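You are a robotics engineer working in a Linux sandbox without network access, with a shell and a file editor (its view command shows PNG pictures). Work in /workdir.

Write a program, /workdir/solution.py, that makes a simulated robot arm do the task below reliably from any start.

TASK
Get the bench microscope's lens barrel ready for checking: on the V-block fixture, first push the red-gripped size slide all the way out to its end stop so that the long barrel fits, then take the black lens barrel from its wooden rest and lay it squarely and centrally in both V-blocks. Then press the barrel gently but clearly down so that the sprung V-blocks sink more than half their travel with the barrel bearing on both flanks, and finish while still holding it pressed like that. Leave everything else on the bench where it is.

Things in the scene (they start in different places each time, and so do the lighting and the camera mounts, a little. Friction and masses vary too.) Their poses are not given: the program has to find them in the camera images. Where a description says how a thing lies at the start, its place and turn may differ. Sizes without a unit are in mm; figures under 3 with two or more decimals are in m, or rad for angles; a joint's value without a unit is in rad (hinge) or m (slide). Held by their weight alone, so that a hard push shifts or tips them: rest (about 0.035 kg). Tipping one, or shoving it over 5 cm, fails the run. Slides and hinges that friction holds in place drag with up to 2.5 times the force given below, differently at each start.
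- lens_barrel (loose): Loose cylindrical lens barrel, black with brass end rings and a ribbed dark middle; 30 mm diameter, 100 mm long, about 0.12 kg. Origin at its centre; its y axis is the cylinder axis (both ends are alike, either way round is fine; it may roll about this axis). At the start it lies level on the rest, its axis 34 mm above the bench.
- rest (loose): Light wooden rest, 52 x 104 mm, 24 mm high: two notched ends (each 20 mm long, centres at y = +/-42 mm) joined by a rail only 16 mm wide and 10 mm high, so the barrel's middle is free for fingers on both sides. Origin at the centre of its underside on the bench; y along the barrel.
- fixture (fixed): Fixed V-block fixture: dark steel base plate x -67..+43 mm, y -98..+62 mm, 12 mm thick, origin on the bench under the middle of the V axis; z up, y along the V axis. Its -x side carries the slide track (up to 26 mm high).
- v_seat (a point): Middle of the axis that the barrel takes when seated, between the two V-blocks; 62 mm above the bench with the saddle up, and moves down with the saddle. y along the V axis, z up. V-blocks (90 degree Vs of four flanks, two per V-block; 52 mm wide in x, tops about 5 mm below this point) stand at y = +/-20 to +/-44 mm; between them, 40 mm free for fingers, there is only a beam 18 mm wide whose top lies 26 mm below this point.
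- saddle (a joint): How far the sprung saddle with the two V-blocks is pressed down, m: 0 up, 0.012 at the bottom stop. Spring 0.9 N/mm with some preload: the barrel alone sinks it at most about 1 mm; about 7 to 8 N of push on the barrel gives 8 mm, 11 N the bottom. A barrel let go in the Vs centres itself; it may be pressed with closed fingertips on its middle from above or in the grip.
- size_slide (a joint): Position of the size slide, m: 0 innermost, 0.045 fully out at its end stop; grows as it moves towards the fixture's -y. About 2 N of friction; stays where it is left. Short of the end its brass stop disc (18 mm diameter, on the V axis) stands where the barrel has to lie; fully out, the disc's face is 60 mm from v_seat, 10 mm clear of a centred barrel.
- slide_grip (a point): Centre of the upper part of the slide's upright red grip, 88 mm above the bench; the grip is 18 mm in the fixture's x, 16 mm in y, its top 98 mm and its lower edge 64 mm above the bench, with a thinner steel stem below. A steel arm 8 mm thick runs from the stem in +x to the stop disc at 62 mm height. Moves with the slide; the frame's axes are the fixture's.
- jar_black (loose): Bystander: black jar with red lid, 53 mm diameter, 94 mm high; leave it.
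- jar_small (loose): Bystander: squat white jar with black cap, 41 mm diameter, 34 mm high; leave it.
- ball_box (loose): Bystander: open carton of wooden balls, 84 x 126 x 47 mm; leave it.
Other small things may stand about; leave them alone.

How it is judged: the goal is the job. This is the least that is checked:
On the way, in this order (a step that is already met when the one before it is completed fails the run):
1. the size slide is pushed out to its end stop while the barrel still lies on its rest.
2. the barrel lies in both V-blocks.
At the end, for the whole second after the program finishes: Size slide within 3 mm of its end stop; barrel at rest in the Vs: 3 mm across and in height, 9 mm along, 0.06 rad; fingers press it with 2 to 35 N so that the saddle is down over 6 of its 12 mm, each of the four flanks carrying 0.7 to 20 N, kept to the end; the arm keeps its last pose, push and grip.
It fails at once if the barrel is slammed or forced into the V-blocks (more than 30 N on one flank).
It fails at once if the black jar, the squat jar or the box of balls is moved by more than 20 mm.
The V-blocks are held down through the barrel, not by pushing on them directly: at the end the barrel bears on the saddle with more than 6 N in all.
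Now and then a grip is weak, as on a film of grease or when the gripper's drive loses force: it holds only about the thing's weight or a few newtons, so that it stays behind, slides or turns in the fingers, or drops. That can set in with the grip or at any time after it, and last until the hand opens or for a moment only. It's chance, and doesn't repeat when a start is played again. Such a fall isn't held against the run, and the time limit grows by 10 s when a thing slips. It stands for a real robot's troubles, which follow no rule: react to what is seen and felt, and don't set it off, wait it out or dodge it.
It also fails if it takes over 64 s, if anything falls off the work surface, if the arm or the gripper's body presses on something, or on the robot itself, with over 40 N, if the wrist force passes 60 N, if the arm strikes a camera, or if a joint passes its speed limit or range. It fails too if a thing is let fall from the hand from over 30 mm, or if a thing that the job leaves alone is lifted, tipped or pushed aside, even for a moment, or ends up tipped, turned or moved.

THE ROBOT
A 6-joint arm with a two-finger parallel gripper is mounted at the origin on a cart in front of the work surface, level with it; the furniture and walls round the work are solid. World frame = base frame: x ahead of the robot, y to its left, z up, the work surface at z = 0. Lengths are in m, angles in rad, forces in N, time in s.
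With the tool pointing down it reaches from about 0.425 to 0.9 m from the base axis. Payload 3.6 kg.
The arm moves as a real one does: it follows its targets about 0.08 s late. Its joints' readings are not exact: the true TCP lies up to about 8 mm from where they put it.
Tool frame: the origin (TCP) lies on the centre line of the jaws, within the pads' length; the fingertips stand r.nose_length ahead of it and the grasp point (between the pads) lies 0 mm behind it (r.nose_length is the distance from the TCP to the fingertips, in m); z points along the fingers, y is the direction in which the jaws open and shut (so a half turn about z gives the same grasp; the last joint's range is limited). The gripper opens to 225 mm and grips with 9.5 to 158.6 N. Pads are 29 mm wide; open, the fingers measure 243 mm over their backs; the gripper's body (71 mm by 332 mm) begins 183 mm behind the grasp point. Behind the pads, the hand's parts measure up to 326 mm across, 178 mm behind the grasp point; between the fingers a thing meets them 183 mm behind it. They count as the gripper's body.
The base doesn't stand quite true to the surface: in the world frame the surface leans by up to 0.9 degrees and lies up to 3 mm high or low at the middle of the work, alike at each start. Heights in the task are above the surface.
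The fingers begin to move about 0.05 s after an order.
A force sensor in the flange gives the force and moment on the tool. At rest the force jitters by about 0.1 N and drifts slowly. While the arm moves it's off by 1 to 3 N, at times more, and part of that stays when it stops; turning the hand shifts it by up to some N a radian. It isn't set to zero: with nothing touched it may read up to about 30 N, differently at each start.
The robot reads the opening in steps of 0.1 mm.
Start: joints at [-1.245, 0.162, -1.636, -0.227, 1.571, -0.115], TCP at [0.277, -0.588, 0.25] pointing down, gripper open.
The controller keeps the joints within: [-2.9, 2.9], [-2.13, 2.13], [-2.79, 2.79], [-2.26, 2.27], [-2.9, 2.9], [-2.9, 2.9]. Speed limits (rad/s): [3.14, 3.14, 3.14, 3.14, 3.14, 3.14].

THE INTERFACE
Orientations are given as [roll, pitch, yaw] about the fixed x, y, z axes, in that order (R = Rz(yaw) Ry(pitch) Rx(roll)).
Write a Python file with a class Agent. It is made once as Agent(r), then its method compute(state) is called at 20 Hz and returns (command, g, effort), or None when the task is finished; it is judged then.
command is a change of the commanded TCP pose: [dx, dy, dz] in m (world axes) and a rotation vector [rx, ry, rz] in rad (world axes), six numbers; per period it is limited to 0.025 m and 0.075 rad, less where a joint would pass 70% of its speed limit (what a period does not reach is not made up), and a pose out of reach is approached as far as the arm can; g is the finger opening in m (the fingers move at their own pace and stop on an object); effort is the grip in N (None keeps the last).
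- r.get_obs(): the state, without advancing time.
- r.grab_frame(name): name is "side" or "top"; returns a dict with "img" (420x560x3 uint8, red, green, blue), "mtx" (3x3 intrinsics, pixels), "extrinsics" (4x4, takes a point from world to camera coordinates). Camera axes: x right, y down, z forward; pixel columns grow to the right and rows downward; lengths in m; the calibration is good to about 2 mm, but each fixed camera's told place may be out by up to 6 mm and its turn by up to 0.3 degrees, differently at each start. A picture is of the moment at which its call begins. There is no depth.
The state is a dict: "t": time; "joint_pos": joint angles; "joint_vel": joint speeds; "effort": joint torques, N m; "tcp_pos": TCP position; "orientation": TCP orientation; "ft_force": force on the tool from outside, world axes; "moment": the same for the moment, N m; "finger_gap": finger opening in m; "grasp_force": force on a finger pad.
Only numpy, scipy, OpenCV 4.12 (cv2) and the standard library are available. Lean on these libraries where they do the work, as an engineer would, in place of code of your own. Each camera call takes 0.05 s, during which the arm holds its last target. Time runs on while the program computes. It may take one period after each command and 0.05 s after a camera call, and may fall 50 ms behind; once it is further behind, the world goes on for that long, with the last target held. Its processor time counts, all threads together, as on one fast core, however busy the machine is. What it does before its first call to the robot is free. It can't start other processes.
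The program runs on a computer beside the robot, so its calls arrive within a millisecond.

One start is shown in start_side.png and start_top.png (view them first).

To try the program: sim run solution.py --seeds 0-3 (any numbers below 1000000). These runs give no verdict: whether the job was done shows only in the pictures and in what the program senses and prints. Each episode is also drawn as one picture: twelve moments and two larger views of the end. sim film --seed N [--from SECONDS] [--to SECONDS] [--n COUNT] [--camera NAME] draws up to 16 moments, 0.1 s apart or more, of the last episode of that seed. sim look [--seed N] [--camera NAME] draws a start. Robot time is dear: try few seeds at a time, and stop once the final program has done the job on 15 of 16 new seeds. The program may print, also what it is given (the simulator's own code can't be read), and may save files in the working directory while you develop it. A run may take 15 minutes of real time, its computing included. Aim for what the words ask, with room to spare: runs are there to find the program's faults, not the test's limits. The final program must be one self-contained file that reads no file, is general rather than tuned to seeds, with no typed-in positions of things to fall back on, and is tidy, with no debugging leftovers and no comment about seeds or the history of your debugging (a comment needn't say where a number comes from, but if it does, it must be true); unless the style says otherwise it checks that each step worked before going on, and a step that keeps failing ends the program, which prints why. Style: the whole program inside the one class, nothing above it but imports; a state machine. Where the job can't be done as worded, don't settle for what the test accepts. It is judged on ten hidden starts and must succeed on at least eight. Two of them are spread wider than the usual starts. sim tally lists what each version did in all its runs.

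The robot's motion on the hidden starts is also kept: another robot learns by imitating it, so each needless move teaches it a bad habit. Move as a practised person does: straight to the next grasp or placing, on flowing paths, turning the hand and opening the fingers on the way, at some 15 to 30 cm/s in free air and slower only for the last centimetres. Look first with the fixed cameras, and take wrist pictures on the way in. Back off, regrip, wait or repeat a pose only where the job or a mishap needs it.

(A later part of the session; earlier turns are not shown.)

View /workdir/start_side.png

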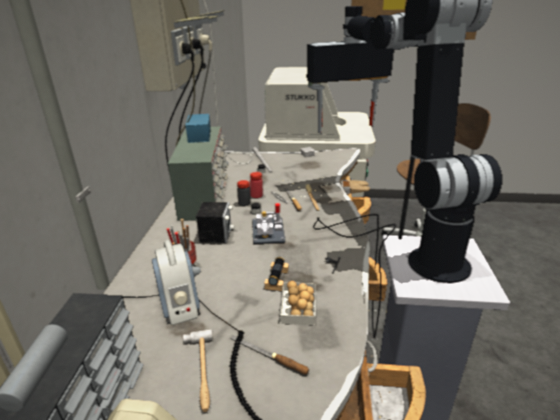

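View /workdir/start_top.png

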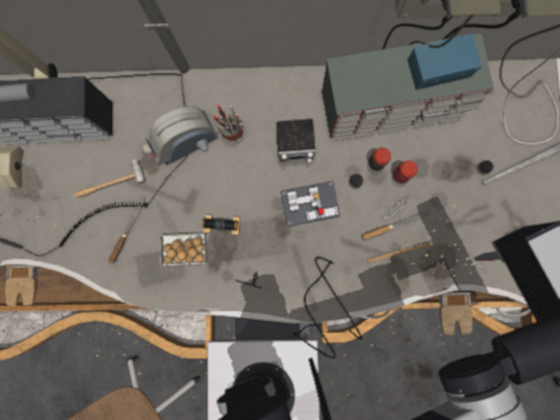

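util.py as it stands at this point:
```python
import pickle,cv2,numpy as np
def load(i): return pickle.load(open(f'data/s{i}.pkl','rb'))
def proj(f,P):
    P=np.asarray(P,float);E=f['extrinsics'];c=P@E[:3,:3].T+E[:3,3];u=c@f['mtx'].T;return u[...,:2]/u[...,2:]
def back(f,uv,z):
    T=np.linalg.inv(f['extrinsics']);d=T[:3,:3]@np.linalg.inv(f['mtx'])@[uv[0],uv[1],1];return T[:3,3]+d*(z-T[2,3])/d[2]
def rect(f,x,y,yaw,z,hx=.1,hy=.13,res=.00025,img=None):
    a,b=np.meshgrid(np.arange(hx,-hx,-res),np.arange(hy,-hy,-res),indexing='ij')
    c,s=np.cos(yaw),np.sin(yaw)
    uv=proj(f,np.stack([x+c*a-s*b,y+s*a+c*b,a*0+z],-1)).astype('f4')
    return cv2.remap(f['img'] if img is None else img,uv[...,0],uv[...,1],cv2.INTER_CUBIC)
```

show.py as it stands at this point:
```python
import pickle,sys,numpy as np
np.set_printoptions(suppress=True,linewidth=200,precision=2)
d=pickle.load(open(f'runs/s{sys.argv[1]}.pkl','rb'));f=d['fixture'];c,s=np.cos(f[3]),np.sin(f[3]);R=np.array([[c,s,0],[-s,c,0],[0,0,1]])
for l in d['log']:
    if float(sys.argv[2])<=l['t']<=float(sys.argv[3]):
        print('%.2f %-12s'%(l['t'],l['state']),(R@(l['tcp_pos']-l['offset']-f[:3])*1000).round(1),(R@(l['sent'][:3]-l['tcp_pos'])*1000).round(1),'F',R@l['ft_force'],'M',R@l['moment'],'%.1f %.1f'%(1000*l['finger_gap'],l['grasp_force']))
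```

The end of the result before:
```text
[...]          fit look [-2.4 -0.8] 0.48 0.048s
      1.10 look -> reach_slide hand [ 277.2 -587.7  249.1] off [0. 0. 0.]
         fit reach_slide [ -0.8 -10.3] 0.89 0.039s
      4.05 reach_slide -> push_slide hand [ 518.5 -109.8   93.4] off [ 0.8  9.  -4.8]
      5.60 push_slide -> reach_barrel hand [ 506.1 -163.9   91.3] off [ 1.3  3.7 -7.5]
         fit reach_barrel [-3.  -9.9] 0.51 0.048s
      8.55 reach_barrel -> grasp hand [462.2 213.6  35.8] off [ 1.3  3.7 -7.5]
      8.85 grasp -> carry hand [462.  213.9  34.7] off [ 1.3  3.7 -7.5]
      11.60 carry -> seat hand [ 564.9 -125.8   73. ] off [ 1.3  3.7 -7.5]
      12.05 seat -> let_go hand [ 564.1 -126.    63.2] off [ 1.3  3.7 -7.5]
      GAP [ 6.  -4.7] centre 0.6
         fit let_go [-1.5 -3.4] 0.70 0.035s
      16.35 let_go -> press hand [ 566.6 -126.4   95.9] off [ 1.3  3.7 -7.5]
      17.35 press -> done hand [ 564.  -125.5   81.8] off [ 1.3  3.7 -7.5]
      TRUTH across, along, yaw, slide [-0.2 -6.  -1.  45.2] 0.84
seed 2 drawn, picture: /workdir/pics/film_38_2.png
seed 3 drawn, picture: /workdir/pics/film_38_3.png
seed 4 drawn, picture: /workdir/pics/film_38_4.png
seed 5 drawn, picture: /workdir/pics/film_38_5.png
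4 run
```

```bash
cd /workdir; cat > pics.py <<'E'
from util import *;import sys
T=[]
for k in sys.argv[1:]:
    d=pickle.load(open(f'runs/s{k}.pkl','rb'));row=[]
    for st,n,o,f in d['pics']:
        if n=='side' and st not in('look','done'):
            x,y=proj(f,o['tcp_pos']).astype(int)
            a=cv2.resize(f['img'][y-60:y+30,x-35:x+35],None,fx=5,fy=5,interpolation=cv2.INTER_CUBIC);cv2.putText(a,k+' '+st,(3,18),0,.6,(0,255,0),2);row.append(a)
    T.append(np.hstack(row[:5]))
w=max(t.shape[1] for t in T)
cv2.imwrite('z1.png',np.vstack([np.pad(t,((0,0),(0,w-t.shape[1]),(0,0))) for t in T])[...,::-1])
E
python3 pics.py 2 3 4 5; python3 show.py 3 14.4 17.8;echo; python3 show.py 4 8.5 9.2;echo; python3 show.py 4 15.2 17.3
```

View /workdir/z1.png

```text
14.42 let_go       [ 1.2 -0.5 58.9] [ 2.4 -0.4  3.6] F [ 2.84 -1.53  0.59] M [-0.06  0.    0.03] 41.2 0.0
14.47 let_go       [ 2.1 -0.4 59.5] [ 1.2 -0.4  6. ] F [ 3.09 -0.1   1.15] M [ 0.03 -0.05  0.02] 41.7 0.0
14.52 let_go       [ 2.3 -0.4 60.3] [ 0.8 -0.4  9.7] F [ 3.43 -0.68 -1.24] M [-0.05 -0.13  0.02] 41.9 0.0
14.57 let_go       [ 1.7 -0.  62.1] [ 1.2 -0.7 13.9] F [ 2.86 -1.49 -2.15] M [-0.01 -0.01  0.02] 41.9 0.0
14.62 let_go       [ 1.4  0.1 65.8] [ 1.3 -0.8 17.2] F [ 3.21 -1.91 -2.14] M [-0.03 -0.01  0.03] 42.0 0.0
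14.67 let_go       [ 1.2  0.2 70.9] [ 1.3 -0.8 17.1] F [ 3.51 -0.85 -1.67] M [-0.01 -0.02  0.03] 42.0 0.0
14.72 let_go       [ 1.2  0.2 77. ] [ 1.1 -0.7 14.6] F [ 1.36 -0.82  1.37] M [-0.03  0.01  0.02] 42.0 0.0
14.77 let_go       [ 1.4  0.1 82.9] [ 0.8 -0.6 10.9] F [ 2.32 -0.74  1.35] M [-0.04 -0.03  0.03] 42.0 0.0
14.82 let_go       [ 1.5  0.  87.5] [ 0.5 -0.5  7. ] F [ 2.53 -1.34  2.59] M [-0.04 -0.02  0.03] 42.0 0.0
14.87 let_go       [ 1.4  0.1 90.5] [ 0.5 -0.5  4.5] F [ 2.25 -1.17  1.93] M [-0.03 -0.01  0.02] 42.0 0.0
14.92 let_go       [ 1.3  0.1 92.3] [ 0.4 -0.5  2.7] F [ 2.36 -1.59  0.38] M [-0.03 -0.01  0.03] 42.0 0.0
15.02 let_go       [ 1.2  0.1 93.8] [ 0.4 -0.5  1.2] F [ 2.28 -1.41 -0.05] M [-0.03 -0.    0.03] 42.0 0.0
15.07 let_go       [ 1.3  0.2 94.2] [ 0.2 -0.5  0.8] F [ 2.24 -1.07  0.29] M [0.01 0.04 0.01] 39.1 0.0
15.12 let_go       [ 1.3  0.2 94.4] [ 0.1 -0.5  0.6] F [ 2.91 -1.02  0.5 ] M [0.02 0.05 0.02] 33.7 0.0
15.17 let_go       [ 1.3  0.  94.7] [-0.  -0.3  0.3] F [ 2.92 -0.28  1.04] M [0.02 0.04 0.01] 27.3 0.0
15.22 let_go       [ 1.4 -0.2 95. ] [-0.1 -0.1  0. ] F [ 2.54 -0.9   0.97] M [0.01 0.05 0.02] 20.8 0.0
15.27 let_go       [ 1.4 -0.3 95.2] [-0.2 -0.  -0.2] F [ 2.62 -0.73  0.95] M [0.03 0.04 0.02] 14.1 0.0
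15.32 press        [ 1.4 -0.3 95.3] [-5.3  1.2 -1.6] F [ 2.54 -0.34  0.67] M [0.02 0.04 0.02] 7.3 0.0
15.37 press        [ 1.6 -0.3 95.9] [-5.2  1.2 -3.4] F [ 3.63 -0.7  -3.03] M [0.01 0.03 0.03] 2.6 0.0
15.42 press        [ 1.3 -0.2 97.1] [-4.6  1.  -5.8] F [ 3.88 -1.1   4.09] M [-0.09 -0.07  0.04] 0.9 0.0
15.47 press        [-0.7  0.5 95.8] [-2.4  0.2 -5.8] F [ 3.37 -0.45 -2.49] M [0.03 0.01 0.03] 0.5 0.0
15.52 press        [-1.4  0.8 94.9] [-1.5 -0.1 -6.2] F [ 2.86 -0.36 -0.93] M [0.04 0.11 0.02] 0.5 0.0
15.57 press        [-0.8  0.6 94.8] [-1.9  0.1 -7.3] F [ 3.   -1.54  1.6 ] M [-0.06  0.03  0.03] 0.5 0.0
15.62 press        [-0.4  0.4 93.8] [-2.1  0.2 -7.6] F [ 3.7  -0.16  2.09] M [-0.   -0.02  0.03] 0.5 0.0
15.67 press        [-0.5  0.4 92.2] [-1.8  0.1 -7.2] F [ 4.58 -0.35  1.66] M [-0.02  0.    0.03] 0.5 0.0
15.72 press        [-0.7  0.5 90.3] [-1.5 -0.  -6.6] F [ 4.37 -1.63  1.82] M [-0.08 -0.15  0.04] 0.5 0.7
15.77 press        [-0.8  0.5 88.6] [-1.3 -0.  -6.1] F [ 3.6  -0.94  3.31] M [-0.03  0.05  0.03] 0.5 1.5
15.82 press        [-0.7  0.5 87. ] [-1.2 -0.1 -5.5] F [ 2.19 -1.28  5.19] M [-0.06  0.15  0.03] 0.5 2.3
15.87 press        [-0.7  0.5 85.4] [-1.  -0.1 -4.8] F [ 2.11 -1.17  5.89] M [-0.05  0.28  0.02] 0.5 3.0
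15.92 press        [-0.7  0.6 84. ] [-0.9 -0.2 -4. ] F [ 1.45 -1.09  7.19] M [-0.    0.5   0.03] 0.5 3.6
15.97 press        [-0.7  0.5 82.9] [-0.8 -0.2 -3.3] F [ 0.86 -1.27  8.57] M [0.09 0.84 0.03] 0.5 4.1
16.02 press        [-0.7  0.5 82. ] [-0.7 -0.1 -2.8] F [-0.29 -0.02  8.69] M [0.54 1.04 0.02] 0.5 4.5
16.07 press        [-0.7  0.5 81.4] [-0.6 -0.2 -2.3] F [-1.35  0.83  8.65] M [0.64 1.33 0.02] 0.5 4.8
16.12 press        [-0.6  0.5 81. ] [-0.6 -0.2 -2. ] F [-1.76  0.91  9.65] M [0.66 1.48 0.02] 0.5 5.0
16.17 press        [-0.5  0.4 80.7] [-0.6 -0.1 -1.8] F [-1.48  0.76 10.29] M [0.62 1.52 0.02] 0.5 5.1
16.22 press        [-0.4  0.4 80.6] [-0.6 -0.1 -1.7] F [-1.65  0.55 10.89] M [0.58 1.54 0.02] 0.5 5.2
16.27 press        [-0.4  0.4 80.5] [-0.6 -0.1 -1.6] F [-1.52  0.73 11.32] M [0.58 1.53 0.01] 0.5 5.2
16.32 press        [-0.4  0.4 80.4] [-0.5 -0.1 -1.3] F [-1.51  0.68 11.12] M [0.56 1.5  0.02] 0.5 5.3
16.37 press        [-0.4  0.4 80.4] [-0.4 -0.2 -1. ] F [-1.21  0.5  10.8 ] M [0.5  1.39 0.02] 0.5 5.2
16.42 press        [-0.4  0.4 80.3] [-0.4 -0.2 -0.8] F [-1.49  0.45 11.04] M [0.51 1.42 0.02] 0.5 5.2
16.47 press        [-0.4  0.4 80.3] [-0.3 -0.2 -0.6] F [-1.29  0.6  11.11] M [0.52 1.41 0.01] 0.5 5.2
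16.52 press        [-0.4  0.3 80.4] [-0.3 -0.2 -0.4] F [-1.3   0.47 10.79] M [0.51 1.4  0.01] 0.5 5.2
16.57 press        [-0.4  0.4 80.3] [-0.2 -0.2 -0.2] F [-1.04  0.59 11.08] M [0.52 1.41 0.02] 0.5 5.2
16.62 press        [-0.4  0.3 80.4] [-0.2 -0.2 -0.1] F [-1.28  0.3  10.92] M [0.51 1.41 0.01] 0.5 5.2
16.67 press        [-0.4  0.4 80.4] [-0.2 -0.2  0.1] F [-1.15  0.46 11.2 ] M [0.51 1.41 0.01] 0.5 5.2
16.72 press        [-0.4  0.3 80.4] [-0.1 -0.2  0.4] F [-1.14  0.33 10.87] M [0.52 1.42 0.01] 0.5 5.2
16.77 press        [-0.4  0.4 80.4] [-0.1 -0.3  0.6] F [-1.23  0.43 11.03] M [0.52 1.4  0.02] 0.5 5.2
16.82 press        [-0.4  0.3 80.3] [-0.  -0.2  0.8] F [-1.57  0.21 11.06] M [0.51 1.42 0.02] 0.5 5.2
16.87 press        [-0.4  0.3 80.3] [-0.  -0.2  0.9] F [-1.28  0.37 10.74] M [0.51 1.41 0.01] 0.5 5.2
16.92 press        [-0.5  0.4 80.2] [ 0.2 -0.3  1.2] F [ 2.1  -0.78 11.07] M [-0.09  0.09  0.03] 0.5 5.1
16.97 press        [-0.6  0.4 80.2] [ 0.2 -0.4  1.5] F [ 4.38 -1.92 11.45] M [-0.39 -0.59  0.04] 0.5 5.0
17.02 press        [-0.8  0.5 80.1] [ 0.4 -0.4  1.8] F [ 4.52 -1.56 11.85] M [-0.39 -0.5   0.03] 0.5 5.0
17.07 press        [-1.1  0.5 79.9] [ 0.8 -0.5  2.4] F [ 4.28 -1.39 11.55] M [-0.34 -0.48  0.03] 0.5 5.0
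17.12 press        [-1.6  0.6 79.6] [ 1.3 -0.6  3. ] F [ 5.69 -2.3  11.64] M [-0.46 -0.77  0.03] 0.5 5.1
17.17 press        [-1.9  0.7 79.4] [ 1.6 -0.7  3.4] F [ 6.84 -2.23 11.22] M [-0.65 -1.19  0.04] 0.5 5.2
17.22 press        [-2.   0.8 79.4] [ 1.7 -0.7  3.8] F [ 6.75 -2.13 11.67] M [-0.62 -1.17  0.05] 0.5 5.2
17.27 press        [-2.   0.8 79.5] [ 1.7 -0.7  3.8] F [ 6.47 -2.36 10.68] M [-0.57 -1.06  0.03] 0.5 5.0
17.32 press        [-2.   0.8 79.8] [ 1.8 -0.7  3.8] F [ 6.38 -2.13 10.78] M [-0.56 -1.07  0.02] 0.5 4.9
17.37 press        [-2.   0.8 80. ] [ 1.8 -0.7  3.7] F [ 5.92 -2.22 10.89] M [-0.56 -1.09  0.02] 0.5 4.9
17.42 press        [-2.   0.8 80.2] [ 1.8 -0.7  3.7] F [ 5.99 -2.05 10.87] M [-0.56 -1.09  0.03] 0.5 4.8
17.47 press        [-1.9  0.7 80.4] [ 1.7 -0.7  3.6] F [ 5.9  -2.   10.38] M [-0.55 -1.11  0.03] 0.5 4.7
17.52 press        [-2.   0.8 80.5] [ 1.8 -0.7  3.5] F [ 6.22 -1.82  9.9 ] M [-0.55 -1.14  0.02] 0.5 4.7
17.57 press        [-2.   0.8 80.7] [ 1.8 -0.8  3.4] F [ 6.16 -1.8  10.07] M [-0.54 -1.11  0.03] 0.5 4.6
17.62 press        [-1.9  0.8 80.8] [ 1.8 -0.8  3.3] F [ 6.2  -2.03 10.08] M [-0.55 -1.12  0.03] 0.5 4.6
17.67 press        [-2.   0.8 80.7] [ 1.8 -0.8  3.3] F [ 6.38 -2.18  9.88] M [-0.54 -1.12  0.02] 0.5 4.6
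17.72 press        [-1.9  0.8 80.8] [ 1.8 -0.7  3.3] F [ 5.7  -1.83 10.  ] M [-0.54 -1.12  0.02] 0.5 4.6
17.77 done         [-2.   0.7 80.7] [ 1.8 -0.7  3.3] F [ 6.31 -1.8  10.03] M [-0.53 -1.09  0.03] 0.5 4.6

8.50 grasp        [-199.4  251.9   34.9] [-0.4  0.1 -0.9] F [-7.89 -0.45 -1.1 ] M [-0.12  0.3   0.05] 37.4 0.0
8.55 grasp        [-199.4  251.8   34.8] [-0.4  0.2 -0.8] F [-8.53  0.23 -1.57] M [-0.01  0.44  0.05] 30.7 0.1
8.60 carry        [-199.5  251.8   34.8] [3.  3.1 0.7] F [-6.91 -0.6  -0.65] M [-0.09  0.18  0.05] 29.5 35.0
8.65 carry        [-199.5  251.8   34.6] [2.9 2.9 3.9] F [-5.21 -1.07  4.72] M [-0.25 -0.31  0.04] 29.5 35.0
8.70 carry        [-199.2  252.3   34.7] [2.3 2.2 6.8] F [-8.36 -0.74 -1.42] M [-0.17  0.42  0.06] 29.5 35.0
8.75 carry        [-199.3  252.4   34.9] [2.3 2.  9.6] F [-6.31  0.67 -4.91] M [0.09 0.02 0.07] 29.5 35.0
8.80 carry        [-200.2  252.    36.2] [ 3.   2.3 12.8] F [-7.04 -0.03 -4.91] M [-0.1   0.29  0.06] 29.5 35.0
8.85 carry        [-200.4  251.9   39. ] [ 3.   2.2 16. ] F [-8.18 -0.01 -5.38] M [-0.08  0.25  0.06] 29.5 35.0
8.90 carry        [-204.3  251.    40.4] [ 4.2  2.3 20.8] F [-7.    1.13 -4.57] M [-0.02  0.21  0.05] 29.5 35.0
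8.95 carry        [-204.2  250.9   45.9] [ 5.4  2.6 25.6] F [-7.17  0.55 -5.84] M [-0.11  0.33  0.06] 29.5 35.0
9.00 carry        [-203.8  251.2   53.2] [ 6.1  2.6 26.1] F [-7.37 -0.76 -6.84] M [-0.12  0.33  0.07] 29.5 35.0
9.05 carry        [-202.8  251.9   62.3] [ 4.9  1.8 23.3] F [-9.26 -0.62 -1.86] M [-0.09  0.27  0.07] 29.5 35.0
9.10 carry        [-201.5  252.7   71.2] [ 3.5  0.8 19.2] F [-5.82  0.15  0.38] M [0.02 0.12 0.06] 29.5 35.0
9.15 carry        [-200.7  253.1   78.7] [ 3.7 -1.  15.7] F [-6.46  0.38  0.52] M [0.01 0.16 0.05] 29.5 35.0
9.20 carry        [-200.7  253.2   84.5] [ 6.1 -4.5 13.8] F [-8.02  0.37 -0.71] M [-0.04  0.19  0.05] 29.5 35.0

15.20 let_go       [ 0.2  0.2 57.5] [3.5 0.3 4. ] F [-9.29 -0.55 -3.13] M [-0.1   0.5   0.06] 41.2 0.0
15.25 let_go       [ 1.1  0.4 58.4] [ 2.4 -0.1  6.1] F [-7.06  0.58 -1.78] M [-0.    0.22  0.07] 41.7 0.0
15.30 let_go       [ 1.9  0.6 60. ] [ 1.3 -0.3  9. ] F [-6.42  1.74 -3.72] M [-0.    0.12  0.06] 41.9 0.0
15.35 let_go       [ 2.   0.7 62.5] [ 0.9 -0.4 12.5] F [-6.85  0.   -3.76] M [0.02 0.22 0.06] 41.9 0.0
15.40 let_go       [ 1.9  0.4 66.3] [ 0.8 -0.1 15.8] F [-7.12 -0.26 -3.94] M [-0.04  0.25  0.08] 42.0 0.0
15.45 let_go       [ 1.9  0.3 71.7] [ 0.7 -0.  15.7] F [-8.12  1.43 -2.47] M [-0.    0.24  0.07] 42.0 0.0
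15.50 let_go       [ 1.9  0.3 78.1] [ 0.5 -0.1 13.2] F [-8.54  1.1  -1.69] M [-0.02  0.26  0.07] 42.0 0.0
15.55 let_go       [ 2.   0.3 84.2] [ 0.2 -0.   9.4] F [-7.53 -0.02 -0.53] M [-0.03  0.22  0.07] 42.0 0.0
15.60 let_go       [ 2.2  0.4 89.1] [-0.1 -0.1  5.4] F [-7.91  1.73  0.64] M [-0.01  0.25  0.06] 42.0 0.0
15.65 let_go       [ 2.2  0.3 92.4] [-0.3 -0.1  2.6] F [-7.66  1.18  0.07] M [-0.01  0.23  0.07] 42.0 0.0
15.70 let_go       [ 2.1  0.4 94.1] [-0.3 -0.2  0.9] F [-8.17  0.58 -0.51] M [-0.02  0.24  0.07] 42.0 0.0
15.80 let_go       [ 1.7  0.3 95.1] [-0.1 -0.2 -0.1] F [-8.07  1.16 -1.45] M [-0.    0.25  0.06] 42.0 0.0
15.85 let_go       [ 1.6  0.3 95.1] [-0.1 -0.1 -0.1] F [-8.36  0.87 -0.85] M [-0.02  0.35  0.06] 39.1 0.0
15.90 let_go       [ 1.6  0.3 95.2] [-0.2 -0.1 -0.2] F [-8.2   0.76 -0.92] M [0.01 0.35 0.07] 33.7 0.0
15.95 let_go       [ 1.7  0.1 95.3] [-0.4  0.1 -0.3] F [-8.16  0.57 -1.61] M [-0.03  0.34  0.06] 27.3 0.0
16.00 let_go       [ 1.7  0.1 95.5] [-0.5  0.1 -0.5] F [-8.38  0.77 -1.48] M [-0.    0.33  0.06] 20.8 0.0
16.05 let_go       [ 1.8  0.  95.6] [-0.6  0.1 -0.6] F [-8.66  0.79 -1.57] M [-0.01  0.33  0.06] 14.1 0.0
16.10 press        [ 1.8  0.1 95.8] [-5.8 -0.5 -2. ] F [-8.65  0.59 -1.31] M [-0.01  0.34  0.05] 7.3 0.0
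16.15 press        [ 1.9  0.  96.2] [-5.6 -0.4 -3.7] F [-7.97  0.57 -4.84] M [0.01 0.26 0.08] 2.6 0.0
16.20 press        [ 0.4  0.1 96.7] [-3.9 -0.5 -5.4] F [-9.73  0.84 -0.3 ] M [-0.01  0.36  0.06] 0.9 0.0
16.25 press        [-1.4  0.1 95.5] [-1.8 -0.5 -5.5] F [-8.99 -0.11 -3.88] M [-0.03  0.3   0.07] 0.5 0.0
16.30 press        [-1.8  0.1 94.8] [-1.2 -0.4 -6.1] F [-8.58 -0.38 -3.02] M [-0.07  0.36  0.07] 0.5 0.0
16.35 press        [-1.2  0.1 94.9] [-1.5 -0.4 -7.4] F [-9.24  0.21 -1.2 ] M [-0.01  0.4   0.07] 0.5 0.0
16.40 press        [-0.6  0.2 94.5] [-2.  -0.4 -8.2] F [-7.64  0.9   0.17] M [0.02 0.24 0.07] 0.5 0.0
16.45 press        [-0.5  0.1 93. ] [-1.9 -0.4 -8. ] F [-7.78  1.42 -0.71] M [0.01 0.26 0.06] 0.5 0.0
16.50 press        [-0.8  0.1 91.1] [-1.4 -0.3 -7.3] F [-7.83  1.18 -1.15] M [0.01 0.27 0.06] 0.5 0.0
16.55 press        [-1.1  0.1 89.1] [-1.  -0.4 -6.6] F [-7.7   0.04 -1.81] M [0.01 0.29 0.06] 0.5 0.0
16.60 press        [-1.   0.1 87.3] [-0.9 -0.3 -6.1] F [-7.17 -0.04  0.55] M [-0.03  0.39  0.06] 0.5 1.2
16.65 press        [-1.   0.1 85.6] [-0.7 -0.3 -5.6] F [-8.21  0.86  1.84] M [-0.07  0.67  0.07] 0.5 2.0
16.70 press        [-1.1  0.1 84. ] [-0.6 -0.3 -4.9] F [-8.69  0.39  3.86] M [-0.12  0.92  0.07] 0.5 2.8
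16.75 press        [-1.1  0.1 82.4] [-0.5 -0.3 -4. ] F [-10.28   0.15   4.57] M [-0.16  1.14  0.07] 0.5 3.4
16.80 press        [-1.   0.1 81.2] [-0.4 -0.2 -3.3] F [-11.11   0.07   6.1 ] M [-0.2   1.5   0.06] 0.5 4.0
16.85 press        [-1.   0.1 80.3] [-0.3 -0.2 -2.7] F [-12.31   0.12   6.7 ] M [-0.2   1.8   0.06] 0.5 4.5
16.90 press        [-0.9  0.1 79.6] [-0.3 -0.2 -2.2] F [-12.75  -0.11   7.25] M [-0.17  1.87  0.07] 0.5 4.7
16.95 press        [-0.8  0.1 79.3] [-0.4 -0.2 -1.8] F [-12.89   0.5    7.85] M [-0.08  1.91  0.06] 0.5 4.9
17.00 press        [-0.6  0.1 79.1] [-0.4 -0.2 -1.6] F [-13.     0.6    8.05] M [-0.03  1.88  0.07] 0.5 4.9
17.05 press        [-0.6  0.1 79. ] [-0.4 -0.2 -1.5] F [-12.47   0.81   8.42] M [-0.03  1.9   0.07] 0.5 5.0
17.10 press        [-0.6  0.1 78.9] [-0.3 -0.2 -1.4] F [-12.75   0.57   7.96] M [-0.02  1.81  0.07] 0.5 5.0
17.15 press        [-0.6  0.1 78.8] [-0.3 -0.2 -1.4] F [-12.42   0.64   8.31] M [-0.04  1.73  0.08] 0.5 5.0
17.20 done         [-0.6  0.1 78.8] [-0.2 -0.1 -1.3] F [-12.42   0.6    8.4 ] M [-0.03  1.63  0.07] 0.5 5.0
17.25 done         [-0.6  0.1 78.7] [-0.1 -0.2 -1.2] F [-11.49   0.37   8.53] M [-0.05  1.54  0.06] 0.5 5.0
17.30 done         [-0.7  0.1 78.6] [-0.  -0.2 -1.2] F [-11.58   0.73   8.41] M [-0.04  1.45  0.07] 0.5 5.0
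```

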